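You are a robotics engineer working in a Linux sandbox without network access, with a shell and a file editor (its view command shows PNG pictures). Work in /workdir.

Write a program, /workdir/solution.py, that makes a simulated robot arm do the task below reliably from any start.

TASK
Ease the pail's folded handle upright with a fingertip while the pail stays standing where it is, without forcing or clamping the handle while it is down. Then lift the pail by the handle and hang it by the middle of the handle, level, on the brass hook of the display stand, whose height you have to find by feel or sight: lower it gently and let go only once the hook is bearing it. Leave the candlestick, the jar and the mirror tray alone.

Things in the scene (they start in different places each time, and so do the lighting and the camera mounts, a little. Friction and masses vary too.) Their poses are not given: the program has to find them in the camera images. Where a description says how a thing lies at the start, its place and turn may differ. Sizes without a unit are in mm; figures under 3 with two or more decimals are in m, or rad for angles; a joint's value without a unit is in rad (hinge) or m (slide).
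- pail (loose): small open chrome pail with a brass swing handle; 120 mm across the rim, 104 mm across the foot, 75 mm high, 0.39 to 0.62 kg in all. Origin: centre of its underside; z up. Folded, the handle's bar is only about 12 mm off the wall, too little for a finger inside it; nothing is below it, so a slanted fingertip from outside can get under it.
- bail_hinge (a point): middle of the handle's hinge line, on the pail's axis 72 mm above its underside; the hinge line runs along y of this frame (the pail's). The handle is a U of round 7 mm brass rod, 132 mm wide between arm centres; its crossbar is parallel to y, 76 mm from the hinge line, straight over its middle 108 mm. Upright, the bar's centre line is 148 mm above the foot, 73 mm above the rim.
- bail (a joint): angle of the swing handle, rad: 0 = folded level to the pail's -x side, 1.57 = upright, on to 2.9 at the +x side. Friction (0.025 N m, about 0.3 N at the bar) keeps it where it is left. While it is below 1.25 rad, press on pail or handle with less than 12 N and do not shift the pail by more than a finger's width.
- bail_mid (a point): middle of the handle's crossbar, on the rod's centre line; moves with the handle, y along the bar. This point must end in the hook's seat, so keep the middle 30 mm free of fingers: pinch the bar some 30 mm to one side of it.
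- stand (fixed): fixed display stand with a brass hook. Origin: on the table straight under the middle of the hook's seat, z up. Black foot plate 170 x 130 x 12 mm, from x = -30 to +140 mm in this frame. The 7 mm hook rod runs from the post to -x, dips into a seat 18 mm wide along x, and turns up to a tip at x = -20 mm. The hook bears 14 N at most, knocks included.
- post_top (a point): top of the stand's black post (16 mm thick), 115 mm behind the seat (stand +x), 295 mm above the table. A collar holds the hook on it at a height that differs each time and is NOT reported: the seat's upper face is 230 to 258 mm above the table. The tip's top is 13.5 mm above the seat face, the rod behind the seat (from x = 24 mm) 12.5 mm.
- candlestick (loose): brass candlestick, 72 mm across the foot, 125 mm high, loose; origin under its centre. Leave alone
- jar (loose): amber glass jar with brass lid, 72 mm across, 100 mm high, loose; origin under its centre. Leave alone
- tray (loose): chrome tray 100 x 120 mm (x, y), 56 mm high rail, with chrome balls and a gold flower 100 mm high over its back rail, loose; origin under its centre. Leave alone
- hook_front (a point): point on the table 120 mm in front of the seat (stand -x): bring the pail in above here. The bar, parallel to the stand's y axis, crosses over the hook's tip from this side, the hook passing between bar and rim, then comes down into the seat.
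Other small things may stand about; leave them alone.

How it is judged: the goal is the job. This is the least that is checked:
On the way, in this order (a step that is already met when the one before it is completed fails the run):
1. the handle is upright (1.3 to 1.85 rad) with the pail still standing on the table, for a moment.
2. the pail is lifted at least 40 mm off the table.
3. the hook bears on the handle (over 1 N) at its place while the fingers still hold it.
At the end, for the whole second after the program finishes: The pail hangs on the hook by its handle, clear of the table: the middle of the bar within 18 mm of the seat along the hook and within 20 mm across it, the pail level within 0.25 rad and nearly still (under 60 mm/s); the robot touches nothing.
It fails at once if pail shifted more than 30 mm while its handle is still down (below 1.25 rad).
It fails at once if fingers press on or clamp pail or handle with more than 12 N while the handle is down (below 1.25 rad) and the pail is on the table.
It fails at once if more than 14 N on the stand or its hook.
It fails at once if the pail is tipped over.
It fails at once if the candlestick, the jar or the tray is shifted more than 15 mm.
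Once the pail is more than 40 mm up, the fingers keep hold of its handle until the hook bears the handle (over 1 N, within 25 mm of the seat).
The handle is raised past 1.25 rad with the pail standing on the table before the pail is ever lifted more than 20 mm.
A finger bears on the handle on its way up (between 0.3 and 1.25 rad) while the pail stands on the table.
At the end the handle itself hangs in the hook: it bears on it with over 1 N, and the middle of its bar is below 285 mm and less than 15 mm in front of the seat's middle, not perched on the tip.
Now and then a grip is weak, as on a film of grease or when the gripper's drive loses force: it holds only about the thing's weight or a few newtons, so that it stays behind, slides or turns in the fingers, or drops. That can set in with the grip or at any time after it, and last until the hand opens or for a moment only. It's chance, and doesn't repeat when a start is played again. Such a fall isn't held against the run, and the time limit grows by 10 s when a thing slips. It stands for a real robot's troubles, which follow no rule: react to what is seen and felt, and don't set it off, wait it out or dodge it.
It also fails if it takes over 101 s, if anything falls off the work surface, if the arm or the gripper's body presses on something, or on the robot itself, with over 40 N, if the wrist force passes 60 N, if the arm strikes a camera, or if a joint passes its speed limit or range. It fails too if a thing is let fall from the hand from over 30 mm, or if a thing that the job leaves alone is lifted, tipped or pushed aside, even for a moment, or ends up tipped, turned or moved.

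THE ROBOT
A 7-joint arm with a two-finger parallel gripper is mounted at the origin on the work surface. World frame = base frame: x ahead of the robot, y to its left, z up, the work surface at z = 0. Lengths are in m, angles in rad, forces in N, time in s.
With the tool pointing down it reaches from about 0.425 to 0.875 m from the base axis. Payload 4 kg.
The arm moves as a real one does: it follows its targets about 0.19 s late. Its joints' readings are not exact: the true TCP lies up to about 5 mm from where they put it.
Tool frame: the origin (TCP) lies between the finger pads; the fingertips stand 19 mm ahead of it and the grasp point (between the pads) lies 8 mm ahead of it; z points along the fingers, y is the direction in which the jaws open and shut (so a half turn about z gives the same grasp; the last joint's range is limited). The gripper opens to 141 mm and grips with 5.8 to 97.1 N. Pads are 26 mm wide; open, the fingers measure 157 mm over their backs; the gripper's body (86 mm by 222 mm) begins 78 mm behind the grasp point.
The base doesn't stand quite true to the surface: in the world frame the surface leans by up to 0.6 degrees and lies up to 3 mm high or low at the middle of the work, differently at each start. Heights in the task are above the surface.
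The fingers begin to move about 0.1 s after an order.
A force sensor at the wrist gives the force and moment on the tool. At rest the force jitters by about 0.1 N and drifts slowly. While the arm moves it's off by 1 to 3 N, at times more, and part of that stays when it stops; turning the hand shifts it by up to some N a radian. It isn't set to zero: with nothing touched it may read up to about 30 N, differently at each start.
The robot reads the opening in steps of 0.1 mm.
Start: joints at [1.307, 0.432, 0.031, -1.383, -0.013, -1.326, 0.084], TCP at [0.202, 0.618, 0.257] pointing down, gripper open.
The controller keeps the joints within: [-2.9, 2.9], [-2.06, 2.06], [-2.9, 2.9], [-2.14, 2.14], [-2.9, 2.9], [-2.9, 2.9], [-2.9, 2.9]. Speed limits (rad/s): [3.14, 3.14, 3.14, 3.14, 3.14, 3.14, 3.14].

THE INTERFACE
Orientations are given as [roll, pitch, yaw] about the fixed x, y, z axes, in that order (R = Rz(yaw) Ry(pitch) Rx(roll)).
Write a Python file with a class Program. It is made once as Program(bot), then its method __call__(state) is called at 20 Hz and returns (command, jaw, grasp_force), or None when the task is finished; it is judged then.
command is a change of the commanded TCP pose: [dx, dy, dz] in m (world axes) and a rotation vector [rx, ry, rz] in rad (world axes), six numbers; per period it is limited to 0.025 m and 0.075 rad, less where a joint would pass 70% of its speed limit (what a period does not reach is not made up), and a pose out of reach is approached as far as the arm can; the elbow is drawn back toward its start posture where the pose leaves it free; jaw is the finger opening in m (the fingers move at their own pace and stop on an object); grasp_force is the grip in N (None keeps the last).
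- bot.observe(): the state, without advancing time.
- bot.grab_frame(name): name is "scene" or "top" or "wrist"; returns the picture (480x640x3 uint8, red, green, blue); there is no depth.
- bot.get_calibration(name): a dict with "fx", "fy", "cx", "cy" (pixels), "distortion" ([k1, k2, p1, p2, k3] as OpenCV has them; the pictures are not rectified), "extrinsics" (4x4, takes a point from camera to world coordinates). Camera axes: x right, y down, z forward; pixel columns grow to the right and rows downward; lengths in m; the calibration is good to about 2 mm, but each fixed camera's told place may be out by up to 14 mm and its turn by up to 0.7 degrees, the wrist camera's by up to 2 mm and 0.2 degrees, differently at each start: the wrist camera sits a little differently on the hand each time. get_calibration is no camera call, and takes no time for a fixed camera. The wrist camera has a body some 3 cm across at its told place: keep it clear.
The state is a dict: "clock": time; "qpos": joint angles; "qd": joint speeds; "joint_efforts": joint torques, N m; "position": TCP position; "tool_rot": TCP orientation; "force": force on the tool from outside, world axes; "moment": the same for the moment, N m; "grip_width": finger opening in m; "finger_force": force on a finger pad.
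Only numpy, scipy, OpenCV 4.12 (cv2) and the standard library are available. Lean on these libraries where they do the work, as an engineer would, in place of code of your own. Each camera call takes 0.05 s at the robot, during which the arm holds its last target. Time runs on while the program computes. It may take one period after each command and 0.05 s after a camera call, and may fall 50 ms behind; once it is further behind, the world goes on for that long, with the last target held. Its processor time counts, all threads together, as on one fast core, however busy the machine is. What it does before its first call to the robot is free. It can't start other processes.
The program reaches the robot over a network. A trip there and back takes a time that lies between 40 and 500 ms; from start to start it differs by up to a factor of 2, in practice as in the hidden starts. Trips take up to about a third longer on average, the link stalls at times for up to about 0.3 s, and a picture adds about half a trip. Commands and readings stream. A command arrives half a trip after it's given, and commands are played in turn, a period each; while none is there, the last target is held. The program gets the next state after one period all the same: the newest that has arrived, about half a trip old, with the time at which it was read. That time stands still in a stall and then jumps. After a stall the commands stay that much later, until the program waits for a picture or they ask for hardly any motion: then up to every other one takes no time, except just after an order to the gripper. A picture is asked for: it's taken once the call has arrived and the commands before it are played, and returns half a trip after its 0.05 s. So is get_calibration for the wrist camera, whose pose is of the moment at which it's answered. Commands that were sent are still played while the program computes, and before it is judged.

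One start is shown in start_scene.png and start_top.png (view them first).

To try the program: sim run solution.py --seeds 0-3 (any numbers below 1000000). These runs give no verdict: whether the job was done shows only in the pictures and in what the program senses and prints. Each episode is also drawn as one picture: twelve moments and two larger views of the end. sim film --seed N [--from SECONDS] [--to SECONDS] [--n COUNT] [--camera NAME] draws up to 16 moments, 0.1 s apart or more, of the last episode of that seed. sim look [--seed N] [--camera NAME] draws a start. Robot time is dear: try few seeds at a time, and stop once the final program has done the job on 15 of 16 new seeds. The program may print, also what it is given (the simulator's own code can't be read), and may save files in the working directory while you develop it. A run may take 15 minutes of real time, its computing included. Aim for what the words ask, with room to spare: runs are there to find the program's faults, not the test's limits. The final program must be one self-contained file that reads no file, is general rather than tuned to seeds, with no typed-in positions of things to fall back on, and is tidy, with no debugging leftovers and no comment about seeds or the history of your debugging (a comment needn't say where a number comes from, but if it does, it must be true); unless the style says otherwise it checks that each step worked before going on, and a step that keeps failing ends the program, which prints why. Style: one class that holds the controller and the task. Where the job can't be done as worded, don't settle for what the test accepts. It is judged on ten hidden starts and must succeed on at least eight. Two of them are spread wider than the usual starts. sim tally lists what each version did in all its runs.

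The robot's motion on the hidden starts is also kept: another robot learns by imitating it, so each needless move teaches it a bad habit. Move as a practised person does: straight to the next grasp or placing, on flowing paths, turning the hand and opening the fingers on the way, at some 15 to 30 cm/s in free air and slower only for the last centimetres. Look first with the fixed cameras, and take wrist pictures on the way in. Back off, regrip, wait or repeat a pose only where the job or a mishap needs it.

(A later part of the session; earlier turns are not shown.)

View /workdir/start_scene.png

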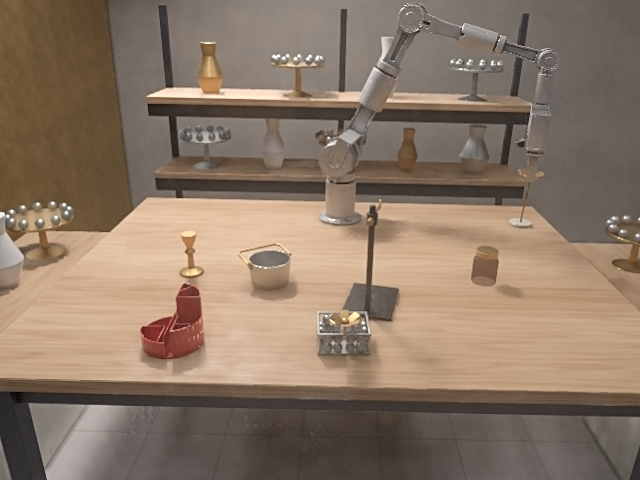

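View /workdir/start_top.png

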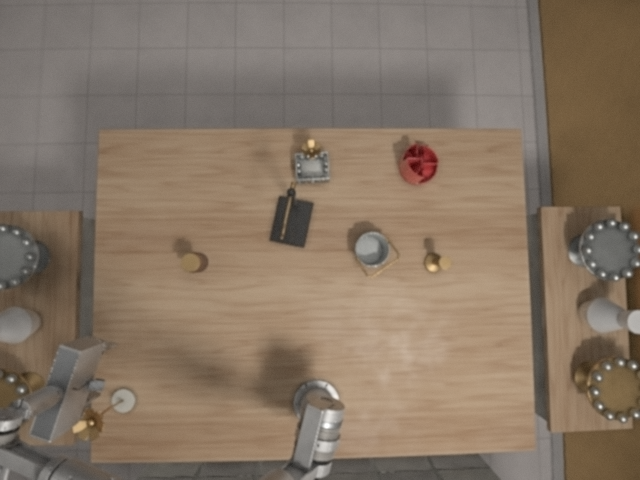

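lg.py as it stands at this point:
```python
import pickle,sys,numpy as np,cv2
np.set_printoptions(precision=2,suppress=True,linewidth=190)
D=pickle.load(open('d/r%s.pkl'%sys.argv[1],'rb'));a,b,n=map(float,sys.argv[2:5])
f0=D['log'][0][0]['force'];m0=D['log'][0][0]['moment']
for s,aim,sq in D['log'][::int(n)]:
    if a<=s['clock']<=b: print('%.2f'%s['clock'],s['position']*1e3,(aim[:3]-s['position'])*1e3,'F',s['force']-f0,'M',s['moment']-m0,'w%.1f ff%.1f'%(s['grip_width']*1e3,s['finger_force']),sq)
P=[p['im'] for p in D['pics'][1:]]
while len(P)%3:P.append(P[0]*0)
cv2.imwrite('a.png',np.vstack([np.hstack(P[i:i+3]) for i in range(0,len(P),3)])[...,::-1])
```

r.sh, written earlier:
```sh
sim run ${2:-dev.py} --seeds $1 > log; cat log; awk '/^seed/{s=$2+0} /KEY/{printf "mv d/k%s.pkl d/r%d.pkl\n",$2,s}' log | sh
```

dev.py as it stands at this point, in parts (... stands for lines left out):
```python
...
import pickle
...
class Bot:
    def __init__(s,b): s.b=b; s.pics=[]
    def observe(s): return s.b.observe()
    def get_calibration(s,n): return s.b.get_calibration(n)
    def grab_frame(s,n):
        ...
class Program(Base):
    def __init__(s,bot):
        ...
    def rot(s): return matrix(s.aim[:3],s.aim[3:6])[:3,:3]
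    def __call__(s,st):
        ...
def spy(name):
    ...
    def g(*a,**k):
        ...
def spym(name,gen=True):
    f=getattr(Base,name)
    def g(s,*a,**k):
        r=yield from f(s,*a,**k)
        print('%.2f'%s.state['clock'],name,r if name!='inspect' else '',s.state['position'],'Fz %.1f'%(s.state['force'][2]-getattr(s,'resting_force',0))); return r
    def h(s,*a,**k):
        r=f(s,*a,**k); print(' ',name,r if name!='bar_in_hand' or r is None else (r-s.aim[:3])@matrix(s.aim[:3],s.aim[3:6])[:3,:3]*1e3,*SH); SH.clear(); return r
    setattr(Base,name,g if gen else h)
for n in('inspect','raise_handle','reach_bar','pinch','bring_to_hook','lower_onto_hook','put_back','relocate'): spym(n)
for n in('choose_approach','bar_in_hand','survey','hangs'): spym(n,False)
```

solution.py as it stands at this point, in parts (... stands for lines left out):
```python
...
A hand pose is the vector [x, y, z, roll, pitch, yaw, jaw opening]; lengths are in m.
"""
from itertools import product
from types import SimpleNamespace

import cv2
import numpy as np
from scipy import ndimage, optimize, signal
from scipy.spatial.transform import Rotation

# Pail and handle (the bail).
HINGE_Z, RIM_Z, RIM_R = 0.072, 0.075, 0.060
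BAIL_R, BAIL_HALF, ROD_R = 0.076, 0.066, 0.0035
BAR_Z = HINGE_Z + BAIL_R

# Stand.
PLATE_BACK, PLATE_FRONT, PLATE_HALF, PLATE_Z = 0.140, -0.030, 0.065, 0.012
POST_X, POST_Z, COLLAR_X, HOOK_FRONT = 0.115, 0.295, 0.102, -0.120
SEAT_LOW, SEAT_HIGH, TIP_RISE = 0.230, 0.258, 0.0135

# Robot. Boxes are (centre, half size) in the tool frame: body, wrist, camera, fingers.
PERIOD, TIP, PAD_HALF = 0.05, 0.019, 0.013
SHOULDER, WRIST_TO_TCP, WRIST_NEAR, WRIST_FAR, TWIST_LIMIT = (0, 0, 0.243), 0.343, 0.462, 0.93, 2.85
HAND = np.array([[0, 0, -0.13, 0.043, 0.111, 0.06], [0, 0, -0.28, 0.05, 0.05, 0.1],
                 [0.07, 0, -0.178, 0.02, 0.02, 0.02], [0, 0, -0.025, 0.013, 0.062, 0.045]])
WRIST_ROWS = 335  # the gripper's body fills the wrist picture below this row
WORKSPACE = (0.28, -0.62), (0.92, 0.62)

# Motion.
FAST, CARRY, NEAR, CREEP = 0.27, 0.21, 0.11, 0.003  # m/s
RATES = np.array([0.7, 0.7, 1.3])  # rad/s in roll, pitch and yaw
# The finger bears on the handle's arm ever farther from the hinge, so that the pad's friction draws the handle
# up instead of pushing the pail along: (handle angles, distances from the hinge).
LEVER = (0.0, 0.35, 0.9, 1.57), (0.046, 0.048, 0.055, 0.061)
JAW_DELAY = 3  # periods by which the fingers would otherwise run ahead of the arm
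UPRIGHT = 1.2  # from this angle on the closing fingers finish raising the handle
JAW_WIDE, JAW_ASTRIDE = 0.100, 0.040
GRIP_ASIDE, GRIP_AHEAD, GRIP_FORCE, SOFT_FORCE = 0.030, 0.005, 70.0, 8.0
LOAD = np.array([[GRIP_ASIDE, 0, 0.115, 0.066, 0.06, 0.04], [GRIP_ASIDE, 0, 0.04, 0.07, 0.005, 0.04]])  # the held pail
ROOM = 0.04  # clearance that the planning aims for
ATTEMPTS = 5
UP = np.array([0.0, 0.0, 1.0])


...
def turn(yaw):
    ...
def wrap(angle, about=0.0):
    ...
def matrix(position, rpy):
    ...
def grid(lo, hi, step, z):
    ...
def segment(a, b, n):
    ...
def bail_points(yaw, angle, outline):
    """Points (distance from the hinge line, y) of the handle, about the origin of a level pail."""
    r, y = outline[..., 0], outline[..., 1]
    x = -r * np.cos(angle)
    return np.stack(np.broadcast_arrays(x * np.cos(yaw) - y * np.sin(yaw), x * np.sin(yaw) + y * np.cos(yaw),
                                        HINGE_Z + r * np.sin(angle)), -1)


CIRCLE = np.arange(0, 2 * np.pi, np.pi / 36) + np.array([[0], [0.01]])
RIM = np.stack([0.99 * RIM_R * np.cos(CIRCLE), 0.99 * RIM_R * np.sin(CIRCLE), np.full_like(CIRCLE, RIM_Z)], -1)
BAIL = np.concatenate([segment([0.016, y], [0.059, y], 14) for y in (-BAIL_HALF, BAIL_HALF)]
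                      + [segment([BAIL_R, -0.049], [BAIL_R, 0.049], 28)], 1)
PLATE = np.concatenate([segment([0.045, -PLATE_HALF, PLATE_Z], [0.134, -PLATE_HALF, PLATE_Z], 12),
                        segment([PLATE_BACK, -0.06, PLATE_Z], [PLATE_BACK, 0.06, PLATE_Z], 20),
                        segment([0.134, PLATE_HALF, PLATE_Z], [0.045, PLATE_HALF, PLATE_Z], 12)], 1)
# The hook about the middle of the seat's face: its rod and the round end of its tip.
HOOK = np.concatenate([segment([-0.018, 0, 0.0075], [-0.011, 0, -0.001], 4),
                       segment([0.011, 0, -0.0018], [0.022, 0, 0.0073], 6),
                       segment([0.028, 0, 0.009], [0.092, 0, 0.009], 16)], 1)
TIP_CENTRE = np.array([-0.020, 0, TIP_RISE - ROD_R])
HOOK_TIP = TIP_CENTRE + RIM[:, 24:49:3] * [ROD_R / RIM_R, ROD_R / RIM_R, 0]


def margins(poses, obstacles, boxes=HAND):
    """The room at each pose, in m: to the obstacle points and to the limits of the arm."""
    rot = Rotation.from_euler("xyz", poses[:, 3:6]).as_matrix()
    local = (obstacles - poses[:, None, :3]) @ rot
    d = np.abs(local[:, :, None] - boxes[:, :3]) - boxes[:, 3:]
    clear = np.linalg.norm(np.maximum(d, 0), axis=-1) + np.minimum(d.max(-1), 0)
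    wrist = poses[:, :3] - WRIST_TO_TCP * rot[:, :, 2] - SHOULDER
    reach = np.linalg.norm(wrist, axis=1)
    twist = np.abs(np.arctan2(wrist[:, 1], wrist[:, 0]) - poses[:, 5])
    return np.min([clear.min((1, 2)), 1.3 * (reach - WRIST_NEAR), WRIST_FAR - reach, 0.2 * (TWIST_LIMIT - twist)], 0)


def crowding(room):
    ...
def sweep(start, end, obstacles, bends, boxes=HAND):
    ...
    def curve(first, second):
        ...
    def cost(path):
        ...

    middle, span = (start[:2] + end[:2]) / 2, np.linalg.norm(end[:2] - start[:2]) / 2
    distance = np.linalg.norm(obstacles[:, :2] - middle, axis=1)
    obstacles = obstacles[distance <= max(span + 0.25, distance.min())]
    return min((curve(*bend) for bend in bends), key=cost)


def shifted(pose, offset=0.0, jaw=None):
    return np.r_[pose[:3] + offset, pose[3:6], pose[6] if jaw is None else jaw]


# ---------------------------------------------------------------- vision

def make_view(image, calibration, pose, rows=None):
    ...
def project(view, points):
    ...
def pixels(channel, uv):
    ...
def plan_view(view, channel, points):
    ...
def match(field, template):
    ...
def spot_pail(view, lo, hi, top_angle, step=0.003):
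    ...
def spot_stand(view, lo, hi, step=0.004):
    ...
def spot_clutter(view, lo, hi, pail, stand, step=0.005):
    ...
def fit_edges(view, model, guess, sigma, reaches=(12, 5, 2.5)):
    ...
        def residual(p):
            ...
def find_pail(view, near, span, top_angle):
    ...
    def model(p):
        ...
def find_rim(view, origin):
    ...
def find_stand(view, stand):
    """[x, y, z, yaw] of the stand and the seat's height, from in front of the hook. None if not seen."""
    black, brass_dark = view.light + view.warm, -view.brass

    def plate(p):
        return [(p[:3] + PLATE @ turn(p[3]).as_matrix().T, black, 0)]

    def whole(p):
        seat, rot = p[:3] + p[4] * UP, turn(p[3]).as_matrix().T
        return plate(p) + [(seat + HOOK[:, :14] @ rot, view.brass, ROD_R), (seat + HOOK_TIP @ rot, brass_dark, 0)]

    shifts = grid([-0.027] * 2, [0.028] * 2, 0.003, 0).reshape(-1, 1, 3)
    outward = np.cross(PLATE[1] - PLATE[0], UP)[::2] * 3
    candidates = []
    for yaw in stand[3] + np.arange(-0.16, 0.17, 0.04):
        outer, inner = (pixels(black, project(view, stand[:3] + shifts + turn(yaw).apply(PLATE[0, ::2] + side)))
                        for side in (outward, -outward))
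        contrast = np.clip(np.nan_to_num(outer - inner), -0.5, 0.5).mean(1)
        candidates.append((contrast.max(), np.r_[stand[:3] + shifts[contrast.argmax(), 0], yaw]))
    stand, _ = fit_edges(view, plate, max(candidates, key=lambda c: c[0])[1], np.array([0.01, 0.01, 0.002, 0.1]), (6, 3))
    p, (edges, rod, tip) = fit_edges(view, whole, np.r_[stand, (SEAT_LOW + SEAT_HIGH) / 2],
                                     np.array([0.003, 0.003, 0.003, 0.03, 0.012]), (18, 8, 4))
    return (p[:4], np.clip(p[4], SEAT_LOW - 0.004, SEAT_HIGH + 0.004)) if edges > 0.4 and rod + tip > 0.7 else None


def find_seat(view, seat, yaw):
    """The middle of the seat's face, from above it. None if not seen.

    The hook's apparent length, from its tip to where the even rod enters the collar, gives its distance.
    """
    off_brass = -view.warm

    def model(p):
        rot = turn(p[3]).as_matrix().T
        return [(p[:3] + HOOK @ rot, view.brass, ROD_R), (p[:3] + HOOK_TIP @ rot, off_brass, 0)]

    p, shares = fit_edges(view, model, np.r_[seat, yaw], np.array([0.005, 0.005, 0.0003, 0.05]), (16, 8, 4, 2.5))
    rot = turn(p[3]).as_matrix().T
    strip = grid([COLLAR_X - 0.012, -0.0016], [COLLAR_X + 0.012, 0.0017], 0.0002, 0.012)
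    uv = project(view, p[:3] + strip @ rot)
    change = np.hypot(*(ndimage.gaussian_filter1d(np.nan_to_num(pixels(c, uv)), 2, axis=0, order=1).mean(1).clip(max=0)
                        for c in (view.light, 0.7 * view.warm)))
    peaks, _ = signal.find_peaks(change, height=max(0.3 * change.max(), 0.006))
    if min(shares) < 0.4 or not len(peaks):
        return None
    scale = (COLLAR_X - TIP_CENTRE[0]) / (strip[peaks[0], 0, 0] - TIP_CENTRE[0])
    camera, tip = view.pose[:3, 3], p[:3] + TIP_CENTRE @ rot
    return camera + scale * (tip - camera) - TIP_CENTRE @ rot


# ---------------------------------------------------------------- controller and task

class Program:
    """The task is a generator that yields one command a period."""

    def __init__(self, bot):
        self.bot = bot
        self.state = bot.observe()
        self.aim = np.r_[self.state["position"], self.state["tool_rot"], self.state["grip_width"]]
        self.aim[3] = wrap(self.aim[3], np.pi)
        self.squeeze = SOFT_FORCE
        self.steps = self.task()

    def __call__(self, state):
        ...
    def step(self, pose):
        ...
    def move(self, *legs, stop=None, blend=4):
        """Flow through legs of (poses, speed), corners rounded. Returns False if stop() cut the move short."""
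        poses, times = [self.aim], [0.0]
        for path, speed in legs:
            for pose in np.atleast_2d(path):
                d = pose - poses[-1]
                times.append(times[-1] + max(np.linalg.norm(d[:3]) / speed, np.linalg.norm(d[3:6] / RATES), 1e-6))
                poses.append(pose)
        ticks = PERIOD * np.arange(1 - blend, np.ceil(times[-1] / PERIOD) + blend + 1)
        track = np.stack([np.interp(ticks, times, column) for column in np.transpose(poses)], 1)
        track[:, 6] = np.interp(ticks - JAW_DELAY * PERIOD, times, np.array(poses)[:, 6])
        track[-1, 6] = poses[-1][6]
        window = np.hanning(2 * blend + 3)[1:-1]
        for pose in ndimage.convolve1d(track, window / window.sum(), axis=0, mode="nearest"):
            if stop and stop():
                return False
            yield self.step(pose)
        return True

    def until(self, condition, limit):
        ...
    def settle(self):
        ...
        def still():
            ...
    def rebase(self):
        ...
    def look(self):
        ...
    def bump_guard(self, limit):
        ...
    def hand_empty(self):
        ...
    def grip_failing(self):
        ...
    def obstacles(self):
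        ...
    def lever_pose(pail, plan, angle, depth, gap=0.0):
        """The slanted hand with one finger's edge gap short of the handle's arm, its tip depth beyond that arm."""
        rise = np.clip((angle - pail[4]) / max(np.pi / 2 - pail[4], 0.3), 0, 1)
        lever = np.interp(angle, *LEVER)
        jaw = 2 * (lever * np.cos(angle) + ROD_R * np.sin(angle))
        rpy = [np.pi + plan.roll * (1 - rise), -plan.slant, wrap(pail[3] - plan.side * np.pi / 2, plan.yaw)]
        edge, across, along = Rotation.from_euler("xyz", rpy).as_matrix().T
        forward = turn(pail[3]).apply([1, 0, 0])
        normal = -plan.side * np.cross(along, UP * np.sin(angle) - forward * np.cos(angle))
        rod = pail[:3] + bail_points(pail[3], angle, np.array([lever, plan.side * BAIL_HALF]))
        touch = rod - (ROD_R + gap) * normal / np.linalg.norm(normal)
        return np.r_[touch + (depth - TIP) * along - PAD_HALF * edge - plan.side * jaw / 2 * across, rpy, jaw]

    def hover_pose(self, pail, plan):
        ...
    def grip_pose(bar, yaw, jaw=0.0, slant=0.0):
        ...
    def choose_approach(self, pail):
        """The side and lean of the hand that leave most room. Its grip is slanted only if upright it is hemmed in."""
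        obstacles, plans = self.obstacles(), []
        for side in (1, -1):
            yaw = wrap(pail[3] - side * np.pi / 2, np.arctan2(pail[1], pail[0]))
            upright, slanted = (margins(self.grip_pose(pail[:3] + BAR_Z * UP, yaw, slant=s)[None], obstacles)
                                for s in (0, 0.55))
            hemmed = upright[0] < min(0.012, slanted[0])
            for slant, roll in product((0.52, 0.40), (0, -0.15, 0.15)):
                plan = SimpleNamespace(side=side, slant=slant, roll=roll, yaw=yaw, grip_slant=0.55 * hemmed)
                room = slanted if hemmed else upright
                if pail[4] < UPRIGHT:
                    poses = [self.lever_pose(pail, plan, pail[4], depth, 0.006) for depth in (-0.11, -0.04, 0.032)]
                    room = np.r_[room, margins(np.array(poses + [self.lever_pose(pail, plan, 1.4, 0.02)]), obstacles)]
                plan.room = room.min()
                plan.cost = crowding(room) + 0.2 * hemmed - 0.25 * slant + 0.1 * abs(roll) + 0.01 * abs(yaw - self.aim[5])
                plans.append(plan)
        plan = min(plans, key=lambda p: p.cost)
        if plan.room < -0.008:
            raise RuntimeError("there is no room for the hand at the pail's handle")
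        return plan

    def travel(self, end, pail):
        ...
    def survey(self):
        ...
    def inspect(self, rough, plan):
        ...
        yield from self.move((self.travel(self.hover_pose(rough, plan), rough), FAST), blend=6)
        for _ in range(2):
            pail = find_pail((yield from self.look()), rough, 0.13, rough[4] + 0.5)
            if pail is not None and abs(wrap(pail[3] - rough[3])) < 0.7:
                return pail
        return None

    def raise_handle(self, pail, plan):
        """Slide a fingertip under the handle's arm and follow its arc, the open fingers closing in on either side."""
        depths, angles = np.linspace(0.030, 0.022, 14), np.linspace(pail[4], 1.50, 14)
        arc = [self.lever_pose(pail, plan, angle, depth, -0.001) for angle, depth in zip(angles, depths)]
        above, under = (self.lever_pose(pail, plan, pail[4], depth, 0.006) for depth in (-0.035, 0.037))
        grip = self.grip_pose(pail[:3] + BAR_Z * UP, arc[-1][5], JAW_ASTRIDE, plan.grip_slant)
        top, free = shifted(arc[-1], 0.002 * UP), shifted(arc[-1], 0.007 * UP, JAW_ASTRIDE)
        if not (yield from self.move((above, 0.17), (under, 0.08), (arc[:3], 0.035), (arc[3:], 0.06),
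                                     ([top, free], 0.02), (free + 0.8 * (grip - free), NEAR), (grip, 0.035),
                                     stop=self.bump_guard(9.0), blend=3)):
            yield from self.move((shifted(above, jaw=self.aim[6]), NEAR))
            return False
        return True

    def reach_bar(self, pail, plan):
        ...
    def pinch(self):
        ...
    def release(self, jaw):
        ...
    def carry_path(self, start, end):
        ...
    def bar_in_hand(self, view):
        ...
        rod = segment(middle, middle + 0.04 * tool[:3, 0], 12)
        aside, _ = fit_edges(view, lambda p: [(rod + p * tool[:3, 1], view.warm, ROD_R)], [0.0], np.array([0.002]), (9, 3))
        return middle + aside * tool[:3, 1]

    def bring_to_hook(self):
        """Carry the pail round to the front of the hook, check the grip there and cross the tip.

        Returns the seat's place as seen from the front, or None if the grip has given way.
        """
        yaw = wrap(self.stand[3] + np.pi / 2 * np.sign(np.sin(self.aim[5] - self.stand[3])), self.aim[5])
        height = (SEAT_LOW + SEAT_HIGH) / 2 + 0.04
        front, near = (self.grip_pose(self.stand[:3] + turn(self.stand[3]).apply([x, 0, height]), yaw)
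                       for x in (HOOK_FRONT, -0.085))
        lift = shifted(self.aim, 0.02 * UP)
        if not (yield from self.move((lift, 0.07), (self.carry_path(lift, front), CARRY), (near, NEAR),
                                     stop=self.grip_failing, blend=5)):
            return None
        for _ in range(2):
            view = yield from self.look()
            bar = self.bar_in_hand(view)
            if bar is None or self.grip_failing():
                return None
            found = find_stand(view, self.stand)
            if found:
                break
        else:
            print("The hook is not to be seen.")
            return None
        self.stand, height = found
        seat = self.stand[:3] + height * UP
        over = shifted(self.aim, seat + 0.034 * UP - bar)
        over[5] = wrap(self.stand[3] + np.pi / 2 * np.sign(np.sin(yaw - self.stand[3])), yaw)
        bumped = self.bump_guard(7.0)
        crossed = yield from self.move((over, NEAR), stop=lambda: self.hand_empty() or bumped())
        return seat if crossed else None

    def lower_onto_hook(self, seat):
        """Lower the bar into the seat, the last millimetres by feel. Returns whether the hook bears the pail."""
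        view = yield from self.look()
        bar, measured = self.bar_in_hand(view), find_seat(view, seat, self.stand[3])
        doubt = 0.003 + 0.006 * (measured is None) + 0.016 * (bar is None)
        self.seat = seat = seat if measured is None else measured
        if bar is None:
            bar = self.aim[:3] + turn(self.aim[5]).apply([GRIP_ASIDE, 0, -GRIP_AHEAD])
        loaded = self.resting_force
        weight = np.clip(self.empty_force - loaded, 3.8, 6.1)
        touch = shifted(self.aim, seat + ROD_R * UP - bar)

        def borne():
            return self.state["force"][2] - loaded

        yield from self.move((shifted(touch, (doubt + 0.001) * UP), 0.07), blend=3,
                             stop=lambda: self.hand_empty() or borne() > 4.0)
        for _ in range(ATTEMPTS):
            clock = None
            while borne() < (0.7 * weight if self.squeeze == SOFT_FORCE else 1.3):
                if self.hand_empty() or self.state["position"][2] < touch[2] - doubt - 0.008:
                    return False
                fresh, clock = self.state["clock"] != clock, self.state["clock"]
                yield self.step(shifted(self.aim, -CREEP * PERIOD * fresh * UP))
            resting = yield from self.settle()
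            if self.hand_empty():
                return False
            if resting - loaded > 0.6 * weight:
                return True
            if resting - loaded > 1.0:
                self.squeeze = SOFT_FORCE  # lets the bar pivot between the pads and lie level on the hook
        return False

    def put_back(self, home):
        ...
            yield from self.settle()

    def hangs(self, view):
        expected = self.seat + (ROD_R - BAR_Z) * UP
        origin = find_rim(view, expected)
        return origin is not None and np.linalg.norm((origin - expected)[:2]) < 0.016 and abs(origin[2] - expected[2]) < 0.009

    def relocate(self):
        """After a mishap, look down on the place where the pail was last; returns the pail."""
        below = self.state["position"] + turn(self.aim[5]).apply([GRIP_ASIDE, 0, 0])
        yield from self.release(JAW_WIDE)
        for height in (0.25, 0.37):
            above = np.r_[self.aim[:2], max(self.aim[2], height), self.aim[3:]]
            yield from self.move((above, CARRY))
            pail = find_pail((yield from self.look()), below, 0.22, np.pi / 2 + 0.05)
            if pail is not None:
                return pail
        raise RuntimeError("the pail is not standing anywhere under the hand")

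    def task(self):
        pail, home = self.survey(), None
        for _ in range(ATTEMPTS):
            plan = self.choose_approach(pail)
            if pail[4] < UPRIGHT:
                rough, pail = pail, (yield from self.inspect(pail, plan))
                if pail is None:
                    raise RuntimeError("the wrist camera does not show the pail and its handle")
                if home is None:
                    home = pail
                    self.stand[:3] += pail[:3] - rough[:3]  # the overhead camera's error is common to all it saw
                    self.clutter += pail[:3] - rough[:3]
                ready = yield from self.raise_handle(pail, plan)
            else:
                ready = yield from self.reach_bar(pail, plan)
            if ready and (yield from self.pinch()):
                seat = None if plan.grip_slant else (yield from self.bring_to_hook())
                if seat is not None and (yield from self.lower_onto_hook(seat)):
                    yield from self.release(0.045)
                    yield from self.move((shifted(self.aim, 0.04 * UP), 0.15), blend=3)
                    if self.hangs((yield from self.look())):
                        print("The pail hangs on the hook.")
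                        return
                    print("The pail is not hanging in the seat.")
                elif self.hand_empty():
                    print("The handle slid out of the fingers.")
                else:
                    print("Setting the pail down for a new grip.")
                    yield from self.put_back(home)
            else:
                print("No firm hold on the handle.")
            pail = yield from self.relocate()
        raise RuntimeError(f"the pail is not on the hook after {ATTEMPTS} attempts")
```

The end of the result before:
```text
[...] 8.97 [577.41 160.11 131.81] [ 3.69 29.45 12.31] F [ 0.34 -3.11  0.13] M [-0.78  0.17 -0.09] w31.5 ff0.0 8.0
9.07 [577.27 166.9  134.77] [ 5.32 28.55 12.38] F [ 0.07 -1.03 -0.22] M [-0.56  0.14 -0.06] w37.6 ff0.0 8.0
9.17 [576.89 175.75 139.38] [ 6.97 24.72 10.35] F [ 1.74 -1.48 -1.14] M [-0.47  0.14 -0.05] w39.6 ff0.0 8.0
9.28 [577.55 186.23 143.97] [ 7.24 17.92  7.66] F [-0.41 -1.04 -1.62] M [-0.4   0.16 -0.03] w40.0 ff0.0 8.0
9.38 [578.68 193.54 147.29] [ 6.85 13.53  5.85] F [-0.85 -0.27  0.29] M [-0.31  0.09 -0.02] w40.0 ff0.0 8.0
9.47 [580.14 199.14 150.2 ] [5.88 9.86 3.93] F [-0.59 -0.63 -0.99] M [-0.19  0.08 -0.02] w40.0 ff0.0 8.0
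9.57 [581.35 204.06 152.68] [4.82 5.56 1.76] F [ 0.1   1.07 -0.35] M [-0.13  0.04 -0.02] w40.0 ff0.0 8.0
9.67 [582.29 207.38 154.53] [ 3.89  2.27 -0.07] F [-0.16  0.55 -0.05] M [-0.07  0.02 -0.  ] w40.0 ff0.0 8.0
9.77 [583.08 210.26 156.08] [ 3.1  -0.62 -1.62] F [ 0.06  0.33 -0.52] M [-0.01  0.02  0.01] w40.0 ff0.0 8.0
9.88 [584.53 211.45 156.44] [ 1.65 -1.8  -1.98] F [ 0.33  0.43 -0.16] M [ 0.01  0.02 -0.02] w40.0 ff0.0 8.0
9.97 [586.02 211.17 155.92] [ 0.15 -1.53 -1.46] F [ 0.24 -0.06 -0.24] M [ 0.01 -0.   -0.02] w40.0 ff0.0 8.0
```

```bash
cd /workdir; cat > g3.py <<'E'
import pickle,sys
import solution
from solution import *
np.set_printoptions(precision=0,suppress=True,linewidth=250)
fp=signal.find_peaks
def spy(c,**k): r=fp(c,**k); print((c[::3]*1e3).astype(int),r[0]); return r
signal.find_peaks=spy
fe=solution.fit_edges
def s2(*a): r=fe(*a); print(list(np.round(r[0]*1e3,1)),np.array(r[1])*100); return r
for s in sys.argv[1:]:
  D=pickle.load(open('d/old/r%s.pkl'%s,'rb'))
  W=[p for p in D['pics'] if p['name']=='wrist' and p['st']['grip_width']<.01][-2:]
  V=[make_view(p['im'],D['wrist'],matrix(p['st']['position'],p['st']['tool_rot'])@D['mount'],WRIST_ROWS) for p in W]
  solution.fit_edges=fe;r=find_stand(V[0],W[1]['stand']);solution.fit_edges=s2;print(s,find_seat(V[1],r[0][:3]+r[1]*UP,r[0][3])*1e3)
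  if s in'46': cv2.imwrite('s%s.png'%s,np.hstack([W[1]['im'][:300,:,::-1],np.dstack([np.clip(128+200*(V[1].warm-.4),0,255)[:300]]*3).astype(np.uint8)]))
cv2.imwrite('a.png',cv2.resize(np.vstack([cv2.imread('s4.png'),cv2.imread('s6.png')]),None,fx=1.5,fy=1.5))
E
python3 g3.py 0 1 4 5 6 | sed 's/np.float64//g'
```

View /workdir/a.png

```text
[(578.2), (150.6), (252.1), (137.2)] [100.  89.]
[ 0  0  0  0  1  3  5  4  3  3  3  5  7  8  8  9  9  6  6 11 41 70 29 14  8  6  6 11 19 21 15 13  9  6 15 39 18  1  2  0] [ 63  86 105]
0 [578. 151. 253.]
[(582.5), (-117.1), (239.6), (-56.8)] [92. 89.]
[ 0  0  0  0  1  1  1  2  3  2  3  3  3  2  6  7  5  4  6  5  8 16 32 24 10  7  3  2  2  3  4  8 10  7  2 24 31 17  6  2] [ 67  96 107]
1 [ 583. -117.  242.]
[(553.4), (131.1), (241.9), (-192.7)] [100. 100.]
[ 0  0  0  0  0  0  0  0  0  0  1  3  3  4  4  3  5  8 11 14 20 21 23 28 27 23 31 25 11  7  4  5  6  7  7  6  8 11  6 15] [ 62  70  79 111 117]
4 [553. 131. 243.]
[(539.9), (-231.4), (253.3), (-275.1)] [ 92. 100.]
[  0   2   3   4   6   5   4   3   4   7   8   7  10  11  11   9  15  46  61  20  14   8   5   5   6   7  11  14  12   9  12  42  36   9   2   2   6  21  81 120] [ 53  94 116]
5 [ 540. -232.  251.]
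[(558.4), (283.5), (240.3), (-103.1)] [ 85. 100.]
[  0   3   4   3   3   4   3   3   8  12  14  16  17  19  18  13  17  36  39  14  12   8   6   6   6   8  13  15   9  48  74  35   6   2   4   2   5  54 156 168] [ 89 116]
6 [559. 282. 250.]
```

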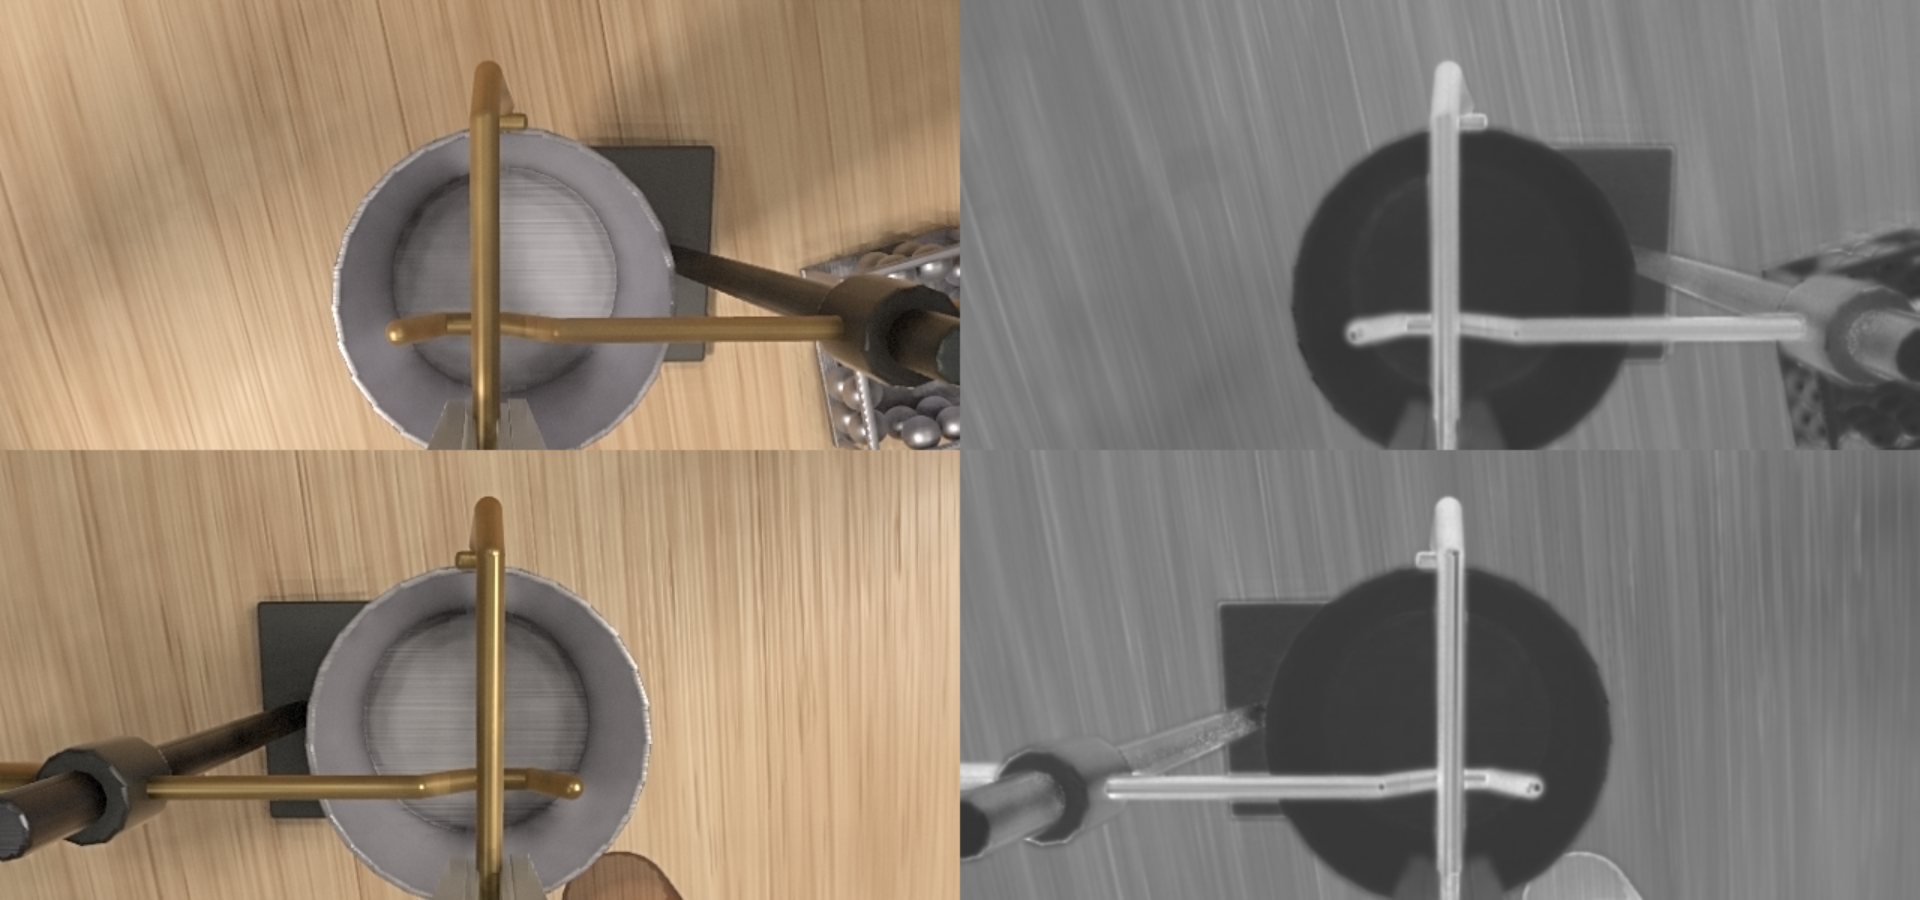

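```bash
cd /workdir; cat > g3.py <<'E'
import pickle,sys
from solution import *
np.set_printoptions(precision=1,suppress=True,linewidth=250)
for s in sys.argv[1:]:
  D=pickle.load(open('d/old/r%s.pkl'%s,'rb'))
  W=[p for p in D['pics'] if p['name']=='wrist' and p['st']['grip_width']<.01][-2:]
  V=[make_view(p['im'],D['wrist'],matrix(p['st']['position'],p['st']['tool_rot'])@D['mount'],WRIST_ROWS) for p in W]
  r=find_stand(V[0],W[1]['stand']);s0=r[0][:3]+r[1]*UP
  P=Program.__new__(Program);P.aim=np.r_[W[1]['st']['position'],W[1]['st']['tool_rot'],0];bar=P.bar_in_hand(V[1])
  L=[l for l in D['log'] if l[0]['clock']>W[1]['st']['clock']]
  f=np.array([l[0]['force'][2] for l in L]);f-=f[:4].mean();z=np.array([l[0]['position'][2] for l in L])
  zt=z[np.argmax(f>2.5)]+.0003-P.aim[2]+bar[2]-ROD_R
  v=V[1];nw=-v.warm
  def m(p):
    rot=turn(p[3]).as_matrix().T
    return [(p[:3] + HOOK @ rot, v.brass, ROD_R), (p[:3] + HOOK_TIP @ rot, nw, 0)]
  p,_=fit_edges(v,m,np.r_[s0,r[0][3]],np.array([.005,.005,.0003,.05]),(16,8,4,2.5))
  rot=turn(p[3]).as_matrix().T
  c=[x.pose[:3,3] for x in V];d=[s0+TIP_CENTRE@rot-c[0],p[:3]+TIP_CENTRE@rot-c[1]]
  k=np.linalg.lstsq(np.c_[d[0],-d[1]],c[1]-c[0],rcond=None)[0]
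  tri=c[1]+k[1]*d[1]-TIP_CENTRE@rot
  out=[]
  for H in(.022,.024):
    ARC=RIM[:,22:51:2]*[.014/RIM_R/.99,.014/RIM_R/.99,0]+[POST_X,0,H]
    def m2(p): return m(p)+[(p[:3]+ARC@turn(p[3]).as_matrix().T,v.warm,0)]
    q,g=fit_edges(v,m2,np.r_[tri,p[3]],np.array([.005,.005,.008,.05]),(14,8,4,2.5)); out+=[(q[2]-zt)*1e3,g[2]*100]
  print(s,'front %.1f tri %.1f'%((s0[2]-zt)*1e3,(tri[2]-zt)*1e3),np.array(out))
E
python3 g3.py 0 1 2 3 4 5 6 7
```

```text
0 front 0.2 tri 4.6 [ 4.3 73.3  2.5 60. ]
1 front -2.7 tri 0.9 [ 2.  46.7  0.1 46.7]
2 front 3.3 tri 2.9 [ 4.6 60.   3.  60. ]
3 front -1.9 tri 1.0 [ 3.8 66.7  2.1 66.7]
4 front -7.5 tri -1.5 [ 1.9 53.3  0.5 53.3]
5 front 3.5 tri 4.8 [ 4.  66.7  2.4 60. ]
6 front 1.8 tri 7.3 [ 2.7 53.3 -0.  53.3]
7 front 2.5 tri -0.6 [ 2.1 80.   0.7 46.7]
```

```bash
cd /workdir; python3 - <<'E'
s=open('g3.py').read()
s=s.replace("for H in(.022,.024):","for H,RR in product((.020,.022,.024,.026),(.014,.015,.016,.017)):").replace(".014/RIM","RR/RIM").replace("np.r_[tri,p[3]]","np.r_[s0,p[3]]").replace("(14,8,4,2.5)","(18,8,4,2.5)")
s=s.replace("  print(s,","  A.append(out)\n  0 and print(s,").replace("for s in sys","A=[]\nfor s in sys")+"A=np.array(A);print(A[:,::2].mean(0).reshape(4,4),A[:,::2].std(0).reshape(4,4),A[:,1::2].mean(0).reshape(4,4),sep='\\n');print(A[:,::2])"
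open('g4.py','w').write(s)
E
python3 g4.py 0 1 2 3 4 5 6 7
```

```text
[[ 4.8  6.4  8.1  8.7]
 [ 3.1  4.9  6.6  7.9]
 [ 1.4  3.1  4.7  6.6]
 [-0.4  1.3  3.3  5.1]]
[[0.9 1.  1.1 3.6]
 [1.1 1.  1.1 1.2]
 [1.2 1.1 1.1 1.2]
 [1.  1.1 1.5 1.5]]
[[62.5 49.2 52.5 37.5]
 [64.2 46.7 45.  40. ]
 [59.2 50.8 38.3 35.8]
 [58.3 50.8 42.5 34.2]]
[[ 5.7  7.4  9.3 10.9  4.3  5.9  7.5  9.1  2.5  4.3  5.9  7.9  0.8  2.4  5.   7.4]
 [ 4.2  5.4  7.2  8.2  2.   4.   5.   6.7 -0.   1.7  3.2  5.5 -1.5  0.4  1.6  6.3]
 [ 6.2  7.6  9.2 10.9  4.6  6.3  7.5  9.2  2.9  4.4  6.1  8.2  0.8  2.9  5.2  6.4]
 [ 5.2  7.1  8.7 10.9  3.8  5.3  7.4  8.6  2.2  3.6  5.3  7.4  0.   1.6  3.4  5.4]
 [ 3.2  5.   6.4 -0.3  2.   3.4  4.8  6.3  0.6  2.   3.3  4.7 -1.4  0.2  1.7  3.2]
 [ 5.4  7.4  9.2 10.8  4.   5.7  7.6  9.3  2.4  4.3  5.5  7.2  0.6  2.2  5.1  5.3]
 [ 4.2  6.2  8.   9.6  2.2  4.6  6.3  6.8 -0.1  1.8  3.5  5.3 -1.7  0.1  2.1  3.5]
 [ 3.9  5.4  7.   8.7  2.2  4.2  6.5  6.7  0.7  2.7  4.4  6.6 -0.5  0.3  1.8  3.4]]
```

```bash
cd /workdir; python3 - <<'E'
s=open('solution.py').read()
def rep(a,b):
    global s
    assert s.count(a)==1,a
    s=s.replace(a,b)
def between(a,b,new):
    global s
    i=s.index(a);j=s.index(b,i) if b else len(s)
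    s=s[:i]+new+s[j:]
rep(", optimize, signal",", optimize")
rep("POST_X, POST_Z, COLLAR_X, HOOK_FRONT = 0.115, 0.295, 0.102, -0.120","POST_X, POST_Z, HOOK_FRONT = 0.115, 0.295, -0.120\nCOLLAR_R, COLLAR_RISE = 0.014, 0.025")
between("TIP_CENTRE =","\n\ndef margins","""HOOK_TIP = [-0.020, 0, TIP_RISE - ROD_R] + ROD_R * RING[:, 24:49:3]
COLLAR = [POST_X, 0, COLLAR_RISE] + COLLAR_R * RING[:, 22:51:2]
""")
rep("its rod and the round end of its tip.","its rod, the round end of its tip, the near edge of its collar's top.")
between("RIM = np.stack","BAIL = ","""RING = np.stack([np.cos(CIRCLE), np.sin(CIRCLE), 0 * CIRCLE], -1)
RIM = 0.99 * RIM_R * RING + RIM_Z * UP  # the rim is a polygon just inside its circle
""")
rep('''"""[x, y, z, yaw] of the stand and the seat's height, from in front of the hook. None if not seen."""''','''"""[x, y, z, yaw] of the middle of the seat's face, from in front of the hook. None if not seen."""''')
rep("black, brass_dark = view.light + view.warm, -view.brass","black, off_brass = view.light + view.warm, -view.brass")
rep("HOOK_TIP @ rot, brass_dark, 0)]","HOOK_TIP @ rot, off_brass, 0)]")
rep("    stand, _ = fit_edges(view, plate","    foot, _ = fit_edges(view, plate")
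rep("np.r_[stand, (SEAT_LOW + SEAT_HIGH) / 2]","np.r_[foot, (SEAT_LOW + SEAT_HIGH) / 2]")
between("    return (p[:4], np.clip","\n\n\ndef find_seat","""    height = np.clip(p[2] + p[4], stand[2] + SEAT_LOW - 0.006, stand[2] + SEAT_HIGH + 0.006)
    return np.r_[p[:2], height, p[3]] if edges > 0.4 and rod + tip > 0.7 else None""")
between("def find_seat","# ---------------------------------------------------------------- controller",'''def find_seat(view, seat):
    """The same from above the seat, where the hook's length from tip to collar gives its distance."""
    off_brass = -view.warm

    def model(p):
        rot = turn(p[3]).as_matrix().T
        return [(p[:3] + HOOK @ rot, view.brass, ROD_R), (p[:3] + HOOK_TIP @ rot, off_brass, 0),
                (p[:3] + COLLAR @ rot, view.warm, 0)]

    p, shares = fit_edges(view, model, seat, np.array([0.005, 0.005, 0.008, 0.05]), (20, 9, 4, 2.5))
    return p if min(shares) > 0.3 and abs(p[2] - seat[2]) < 0.013 else None


''')
between("# The finger bears on","JAW_DELAY","""JAW_RATE = 0.12  # m/s
""")
between("UPRIGHT =","GRIP_ASIDE, GRIP_AHEAD","""HALF_UP = 0.95  # the handle is raised to this angle by its arm, and from there by its crossbar
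JAW_WIDE = 0.110
""")
rep("""                times.append(times[-1] + max(np.linalg.norm(d[:3]) / speed, np.linalg.norm(d[3:6] / RATES), 1e-6))
""","""                needs = np.linalg.norm(d[:3]) / speed, np.linalg.norm(d[3:6] / RATES), abs(d[6]) / JAW_RATE, 1e-6
                times.append(times[-1] + max(needs))
""")
rep("max(np.pi / 2 - pail[4], 0.3)","max(HALF_UP - pail[4], 0.2)")
rep("        lever = np.interp(angle, *LEVER)\n","        lever = 0.054 + 0.007 * angle\n")
rep("""                if pail[4] < UPRIGHT:
                    poses""","""                if folded(pail):
                    poses""")
rep("self.lever_pose(pail, plan, 1.4, 0.02)","self.lever_pose(pail, plan, HALF_UP, 0.02)")
rep("def shifted(pose","""def folded(pail):
    return pail[4] < HALF_UP - 0.15


def shifted(pose""")
between("    def raise_handle","    def pinch",'''    def crossbar_arc(self, pail, plan, angle):
        """Poses that take the crossbar from this angle to upright: the fingers, astride it, close as the hand rises.

        The hand rises a little faster than the bar, so that the pad's friction helps the bar up and spares the pail.
        """
        yaw = wrap(pail[3] - plan.side * np.pi / 2, plan.yaw)
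        poses = []
        for a in np.linspace(min(angle, 1.5), 1.5, 9):
            bar = pail[:3] + (HINGE_Z + BAIL_R * np.sin(a) - 0.02 * (1.5 - a)) * UP
            poses.append(self.grip_pose(bar, yaw, 2 * (BAIL_R * np.cos(a) + ROD_R), plan.grip_slant))
        return [shifted(poses[0], jaw=poses[0][6] + 0.028)] + poses

    def raise_handle(self, pail, plan):
        """Slide a fingertip under the handle's arm and lift it, then change over to the crossbar.

        The finger draws back along itself as it lifts, so that friction cancels the slant's sideways push.
        """
        depths, angles = np.linspace(0.030, 0.015, 10), np.linspace(pail[4], HALF_UP, 10)
        arc = [self.lever_pose(pail, plan, angle, depth, -0.001) for angle, depth in zip(angles, depths)]
        above, under = (self.lever_pose(pail, plan, pail[4], depth, 0.006) for depth in (-0.035, 0.041))
        astride, *closing = self.crossbar_arc(pail, plan, HALF_UP)
        free = shifted(arc[-1], 0.002 * UP, astride[6])
        if not (yield from self.move((above, 0.17), (under, 0.08), (arc[:2], 0.035), (arc[2:], 0.055), (free, NEAR),
                                     (free + 0.8 * (astride - free), NEAR), (astride, 0.035), (closing, 0.04),
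                                     stop=self.bump_guard(10.0), blend=3)):
            yield from self.move((shifted(self.aim, 0.02 * UP, JAW_WIDE), NEAR))
            return False
        return True

    def reach_bar(self, pail, plan):
        """Come down astride a handle that is already half up or more, and bring it upright."""
        astride, *closing = self.crossbar_arc(pail, plan, pail[4])
        above = shifted(astride, -0.045 * matrix(astride[:3], astride[3:6])[:3, 2])
        return (yield from self.move((self.travel(above, pail), CARRY), (astride, 0.08), (closing, 0.04)))

''')
rep("Returns the seat's place as seen from the front, or None if the grip has given way.","Returns False if the grip has given way or the hook is not found.")
between("                                     stop=self.grip_failing, blend=5)):","        loaded =",'''                                     stop=self.grip_failing, blend=5)):
            return False
        for _ in range(2):
            view = yield from self.look()
            bar = self.bar_in_hand(view)
            if bar is None or self.grip_failing():
                return False
            seat = find_stand(view, self.stand)
            if seat is not None:
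                break
        else:
            print("The hook is not to be seen.")
            return False
        self.seat, self.stand = seat, np.r_[seat[:2], self.stand[2], seat[3]]
        over = shifted(self.aim, seat[:3] + 0.034 * UP - bar)
        over[5] = wrap(seat[3] + np.pi / 2 * np.sign(np.sin(yaw - seat[3])), yaw)
        bumped = self.bump_guard(7.0)
        return (yield from self.move((over, NEAR), stop=lambda: self.hand_empty() or bumped()))

    def lower_onto_hook(self):
        """Lower the bar into the seat, the last millimetres by feel. Returns whether the hook bears the pail."""
        view = yield from self.look()
        bar, seat = self.bar_in_hand(view), find_seat(view, self.seat)
        doubt = 0.003 + 0.007 * (seat is None) + 0.016 * (bar is None)
        if seat is not None:
            self.seat = seat
        if bar is None:
            bar = self.aim[:3] + turn(self.aim[5]).apply([GRIP_ASIDE, 0, -GRIP_AHEAD])
''')
rep("shifted(self.aim, seat + ROD_R * UP - bar)","shifted(self.aim, self.seat[:3] + ROD_R * UP - bar)")
between("    def hangs","    def relocate",'''    def withdraw(self):
        """Let go and rise off the hook; returns the origin of the pail if it is seen hanging level there."""
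        yield from self.release(0.045)
        yield from self.move((np.r_[self.aim[:2], self.seat[2] + 0.05, self.aim[3:]], 0.15), blend=3)
        expected = self.seat[:3] + (ROD_R - BAR_Z) * UP
        for _ in range(3):
            origin = find_rim((yield from self.look()), expected)
            if origin is not None and (np.abs(origin - expected) < [0.016, 0.016, 0.012]).all():
                return origin
        return None

    def steady(self, origin):
        """Take hold of a pail that has slid onto the hook by itself, to stop its swinging."""
        bar = np.r_[self.seat[:2], origin[2] + BAR_Z]
        yield from self.move((self.grip_pose(bar, self.aim[5], self.aim[6]), 0.08), stop=self.bump_guard(5.0))
        yield from self.settle()
        self.aim[6] = 0.0
        yield from self.until(lambda: self.state["finger_force"] > 3 or self.hand_empty(), 1.5)
        yield from self.until(lambda: False, 1.0)

    def over_hook(self):
        return self.seat is not None and np.linalg.norm(self.state["position"][:2] - self.seat[:2]) < 0.045

''')
rep("        self.squeeze = SOFT_FORCE\n        self.steps","        self.squeeze = SOFT_FORCE\n        self.seat = None\n        self.steps")
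rep("            if pail[4] < UPRIGHT:","            if folded(pail):")
between("                seat = None if plan.grip_slant","            else:\n                print(\"No firm",'''                seated = (not plan.grip_slant and (yield from self.bring_to_hook())
                          and (yield from self.lower_onto_hook()))
                if not seated and not self.hand_empty():
                    print("Setting the pail down for a new grip.")
                    yield from self.put_back(home)
                elif not seated:
                    print("The handle slid out of the fingers.")
                if self.over_hook():
                    origin = yield from self.withdraw()
                    if origin is not None and not seated:
                        yield from self.steady(origin)
                        origin = yield from self.withdraw()
                    if origin is not None:
                        print("The pail hangs on the hook.")
                        return
''')
open('solution.py','w').write(s)
s=open('dev.py').read()
s=s.replace(",'hangs')",")").replace("'relocate')","'relocate','withdraw','steady')")
open('dev.py','w').write(s)
E
cp dev.py dev2.py; cat >> dev2.py <<'E'
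rh=Base.raise_handle
def raise_handle(self,pail,plan):
    yield from rh(self,pail,plan)
    v=yield from self.look()
    def model(p): return [(p[:3] + RIM, v.warm, 0), (p[:3] + bail_points(p[3], p[4], BAIL), v.warm, ROD_R)]
    x,g=fit_edges(v,model,np.r_[pail[:4],1.5],np.array([.01,.01,.002,.2,.3]),(40,20,10,4,2.5));SH.clear()
    print('CHK',turn(-pail[3]).apply(x[:3]-pail[:3])*1e3*[1,plan.side,1],x[3]-pail[3],x[4],np.array(g))
    raise RuntimeError('dev')
Base.raise_handle=raise_handle
E
sh r.sh 4-7 dev2.py | grep -E "CHK|seed.*ran|Err|line"; python3 lg.py 7 7 12 2 | cut -c1-150
```

```text
seed 4: ran (13.27 s, 0.31 s of it while the program computed)
    CHK [ 1.8128 -0.9981 -0.0938] 0.006976238044655608 1.4555908311645465 [0.8194 0.5357]
seed 5: ran (12.11 s, 0.24 s of it while the program computed)
    CHK [ 2.4976 -2.2895 -0.8623] -0.015989547451442265 1.4628714570710952 [0.7361 0.5893]
seed 6: ran (12.89 s, 0.26 s of it while the program computed)
    CHK [-0.166  -1.0088 -0.0539] -0.006859099650044526 1.477839345446567 [0.8472 0.4821]
seed 7: ran (12.76 s, 0.23 s of it while the program computed)
    CHK [ 4.4467 -2.2886  1.3986] 0.021219116483899625 1.4208563492524693 [0.7778 0.5536]
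7.08 [572.93 162.57  55.9 ] [1.67 4.53 1.84] F [-0.72 -1.12  0.24] M [-0.6   0.21 -0.06] w109.4 ff0.0 8.0
7.17 [573.5  165.07  52.71] [1.18 1.98 8.51] F [-0.49 -0.93  0.22] M [-0.6   0.21 -0.05] w109.4 ff0.0 8.0
7.28 [573.71 166.61  52.59] [ 0.99  0.12 12.21] F [ 0.22 -0.94  1.19] M [-0.58  0.19 -0.06] w109.4 ff0.0 8.0
7.38 [573.3  166.87  52.46] [ 1.4  -0.65 16.52] F [-0.28 -0.87  0.1 ] M [-0.61  0.2  -0.06] w109.4 ff0.0 8.0
7.47 [572.44 166.77  54.44] [ 2.23 -1.17 19.58] F [-0.34 -1.5  -0.06] M [-0.6   0.22 -0.04] w109.4 ff0.0 8.0
7.58 [572.73 166.83  58.95] [ 1.92 -1.9  20.51] F [-0.29 -1.07  0.24] M [-0.58  0.21 -0.04] w109.4 ff0.0 8.0
7.67 [573.26 166.63  63.23] [ 1.35 -2.37 21.69] F [-0.42 -0.77 -1.07] M [-0.75  0.23 -0.02] w109.6 ff0.3 8.0
7.78 [573.78 166.6   68.82] [ 0.79 -3.01 21.56] F [ 0.18 -1.34 -0.59] M [-0.71  0.18 -0.04] w109.7 ff0.2 8.0
7.87 [574.02 166.61  73.89] [ 0.49 -3.68 21.95] F [ 0.1  -0.81 -0.06] M [-0.72  0.19 -0.03] w109.7 ff0.3 8.0
7.97 [574.1  166.59  79.96] [ 0.33 -4.33 21.33] F [-0.79 -1.49  0.55] M [-0.73  0.19 -0.02] w109.1 ff0.3 8.0
8.04 [574.07 166.52  83.68] [ 0.26 -4.93 23.07] F [-0.43 -1.16 -0.25] M [-0.71  0.21 -0.02] w108.3 ff0.3 8.0
8.17 [574.14 165.08  90.52] [ 0.06 -4.16 21.63] F [-1.33 -1.25 -1.28] M [-0.72  0.23 -0.  ] w106.0 ff0.3 8.0
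8.27 [574.2  163.83  95.96] [-0.12 -3.46 20.62] F [-0.19 -1.68 -0.43] M [-0.74  0.24 -0.01] w103.3 ff0.3 8.0
8.38 [574.23 162.71 101.87] [-0.2  -2.57 16.97] F [-0.54 -1.52 -1.65] M [-0.74  0.21 -0.02] w99.6 ff0.3 8.0
8.47 [574.19 161.82 107.29] [-0.17 -1.72 12.29] F [-1.07 -0.98 -0.66] M [-0.74  0.23 -0.01] w95.3 ff0.3 8.0
8.57 [574.14 161.1  112.33] [-0.11 -0.91  7.77] F [-0.5  -1.08 -0.03] M [-0.73  0.24 -0.01] w90.0 ff0.3 8.0
8.66 [574.1  160.63 115.59] [0.32 1.1  5.16] F [-0.48 -0.98 -0.27] M [-0.66  0.26 -0.  ] w85.2 ff0.3 8.0
8.78 [574.12 159.63 118.15] [1.41 6.64 3.54] F [-0.69 -1.63  0.08] M [-0.67  0.24  0.01] w83.0 ff0.2 8.0
8.88 [574.43 158.81 119.35] [ 2.68 13.9   3.46] F [-0.11 -1.42  0.26] M [-0.6   0.2  -0.04] w88.5 ff0.0 8.0
8.97 [574.88 157.57 119.93] [ 3.87 21.81  4.02] F [-0.37 -0.54  0.18] M [-0.57  0.24 -0.02] w98.7 ff0.0 8.0
9.07 [575.96 154.26 120.19] [ 4.44 31.8   4.91] F [-0.9  -3.99  0.44] M [-0.83  0.24 -0.07] w110.2 ff0.0 8.0
9.17 [576.66 160.02 121.5 ] [ 5.37 32.66  4.73] F [ 1.23 -1.8  -1.27] M [-0.57  0.21 -0.05] w118.7 ff0.0 8.0
9.28 [576.78 170.5  124.99] [ 6.68 28.02  2.24] F [-1.93 -0.7  -0.35] M [-0.37  0.36  0.04] w122.7 ff0.0 8.0
9.38 [577.34 180.08 126.59] [ 7.19 22.77  1.39] F [-0.96 -0.51  0.49] M [-0.4   0.12 -0.03] w123.3 ff0.0 8.0
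9.47 [578.24 189.53 127.96] [ 7.12 16.71  0.59] F [-0.85 -0.63 -1.03] M [-0.26  0.13 -0.01] w123.4 ff0.0 8.0
9.57 [579.86 195.69 129.04] [ 6.11 13.02 -0.07] F [ 0.12  0.79 -0.23] M [-0.23  0.06 -0.02] w123.4 ff0.0 8.0
9.67 [581.12 201.02 129.95] [ 5.08  8.6  -0.79] F [-0.2   0.68  0.04] M [-0.12  0.04 -0.  ] w123.4 ff0.0 8.0
9.77 [582.26 205.37 130.78] [ 3.95  4.33 -1.01] F [ 0.25  0.03 -0.58] M [-0.08  0.02  0.  ] w123.4 ff0.0 8.0
9.88 [583.24 209.02 131.47] [2.97 0.68 0.59] F [ 0.57  0.46 -0.17] M [-0.02  0.02 -0.02] w123.4 ff0.0 8.0
9.97 [584.22 210.8  131.62] [ 1.99 -1.1   4.14] F [ 0.26  0.11 -0.08] M [ 0.02  0.01 -0.02] w122.8 ff0.0 8.0
10.07 [586.04 210.89 131.11] [ 0.17 -1.19  8.64] F [-0.33  0.33 -0.86] M [-0.01 -0.01 -0.01] w118.7 ff0.0 8.0
10.17 [586.57 210.01 131.57] [-0.36 -0.32 12.09] F [-0.35  0.09 -0.74] M [-0.    0.01 -0.01] w111.2 ff0.0 8.0
10.27 [585.9  208.63 132.87] [ 0.31  1.06 14.35] F [-0.28  0.48 -0.78] M [ 0.01  0.07 -0.01] w100.6 ff0.2 8.0
10.34 [584.47 208.11 133.69] [ 1.74  1.59 16.6 ] F [-1.74 -0.32 -0.65] M [-0.03  0.25 -0.01] w93.1 ff0.4 8.0
10.46 [584.74 208.99 136.81] [ 1.47  0.7  15.85] F [-0.21  0.04 -0.56] M [-0.05  0.14  0.01] w82.0 ff0.3 8.0
10.56 [585.37 209.47 141.35] [ 0.85  0.23 12.54] F [-0.64  0.08  0.23] M [-0.    0.08  0.02] w72.3 ff0.2 8.0
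10.67 [585.78 209.79 145.98] [ 0.43 -0.1   8.15] F [-0.8   0.43 -0.17] M [0.   0.09 0.  ] w60.5 ff0.2 8.0
10.77 [585.98 209.87 149.47] [ 0.23 -0.17  4.66] F [-0.91 -0.05 -0.37] M [ 0.02  0.07 -0.  ] w48.9 ff0.2 8.0
10.84 [586.08 209.88 151.44] [ 0.13 -0.19  2.7 ] F [-0.86  0.45  0.  ] M [ 0.    0.08 -0.02] w40.0 ff0.1 8.0
10.94 [586.14 209.93 153.12] [ 0.07 -0.24  1.01] F [-0.37  0.31 -0.07] M [ 0.06  0.11 -0.02] w28.5 ff0.2 8.0
11.05 [586.21 209.9  153.87] [ 0.   -0.21  0.27] F [-0.31  0.76 -0.2 ] M [ 0.05  0.1  -0.01] w20.5 ff0.2 8.0
```

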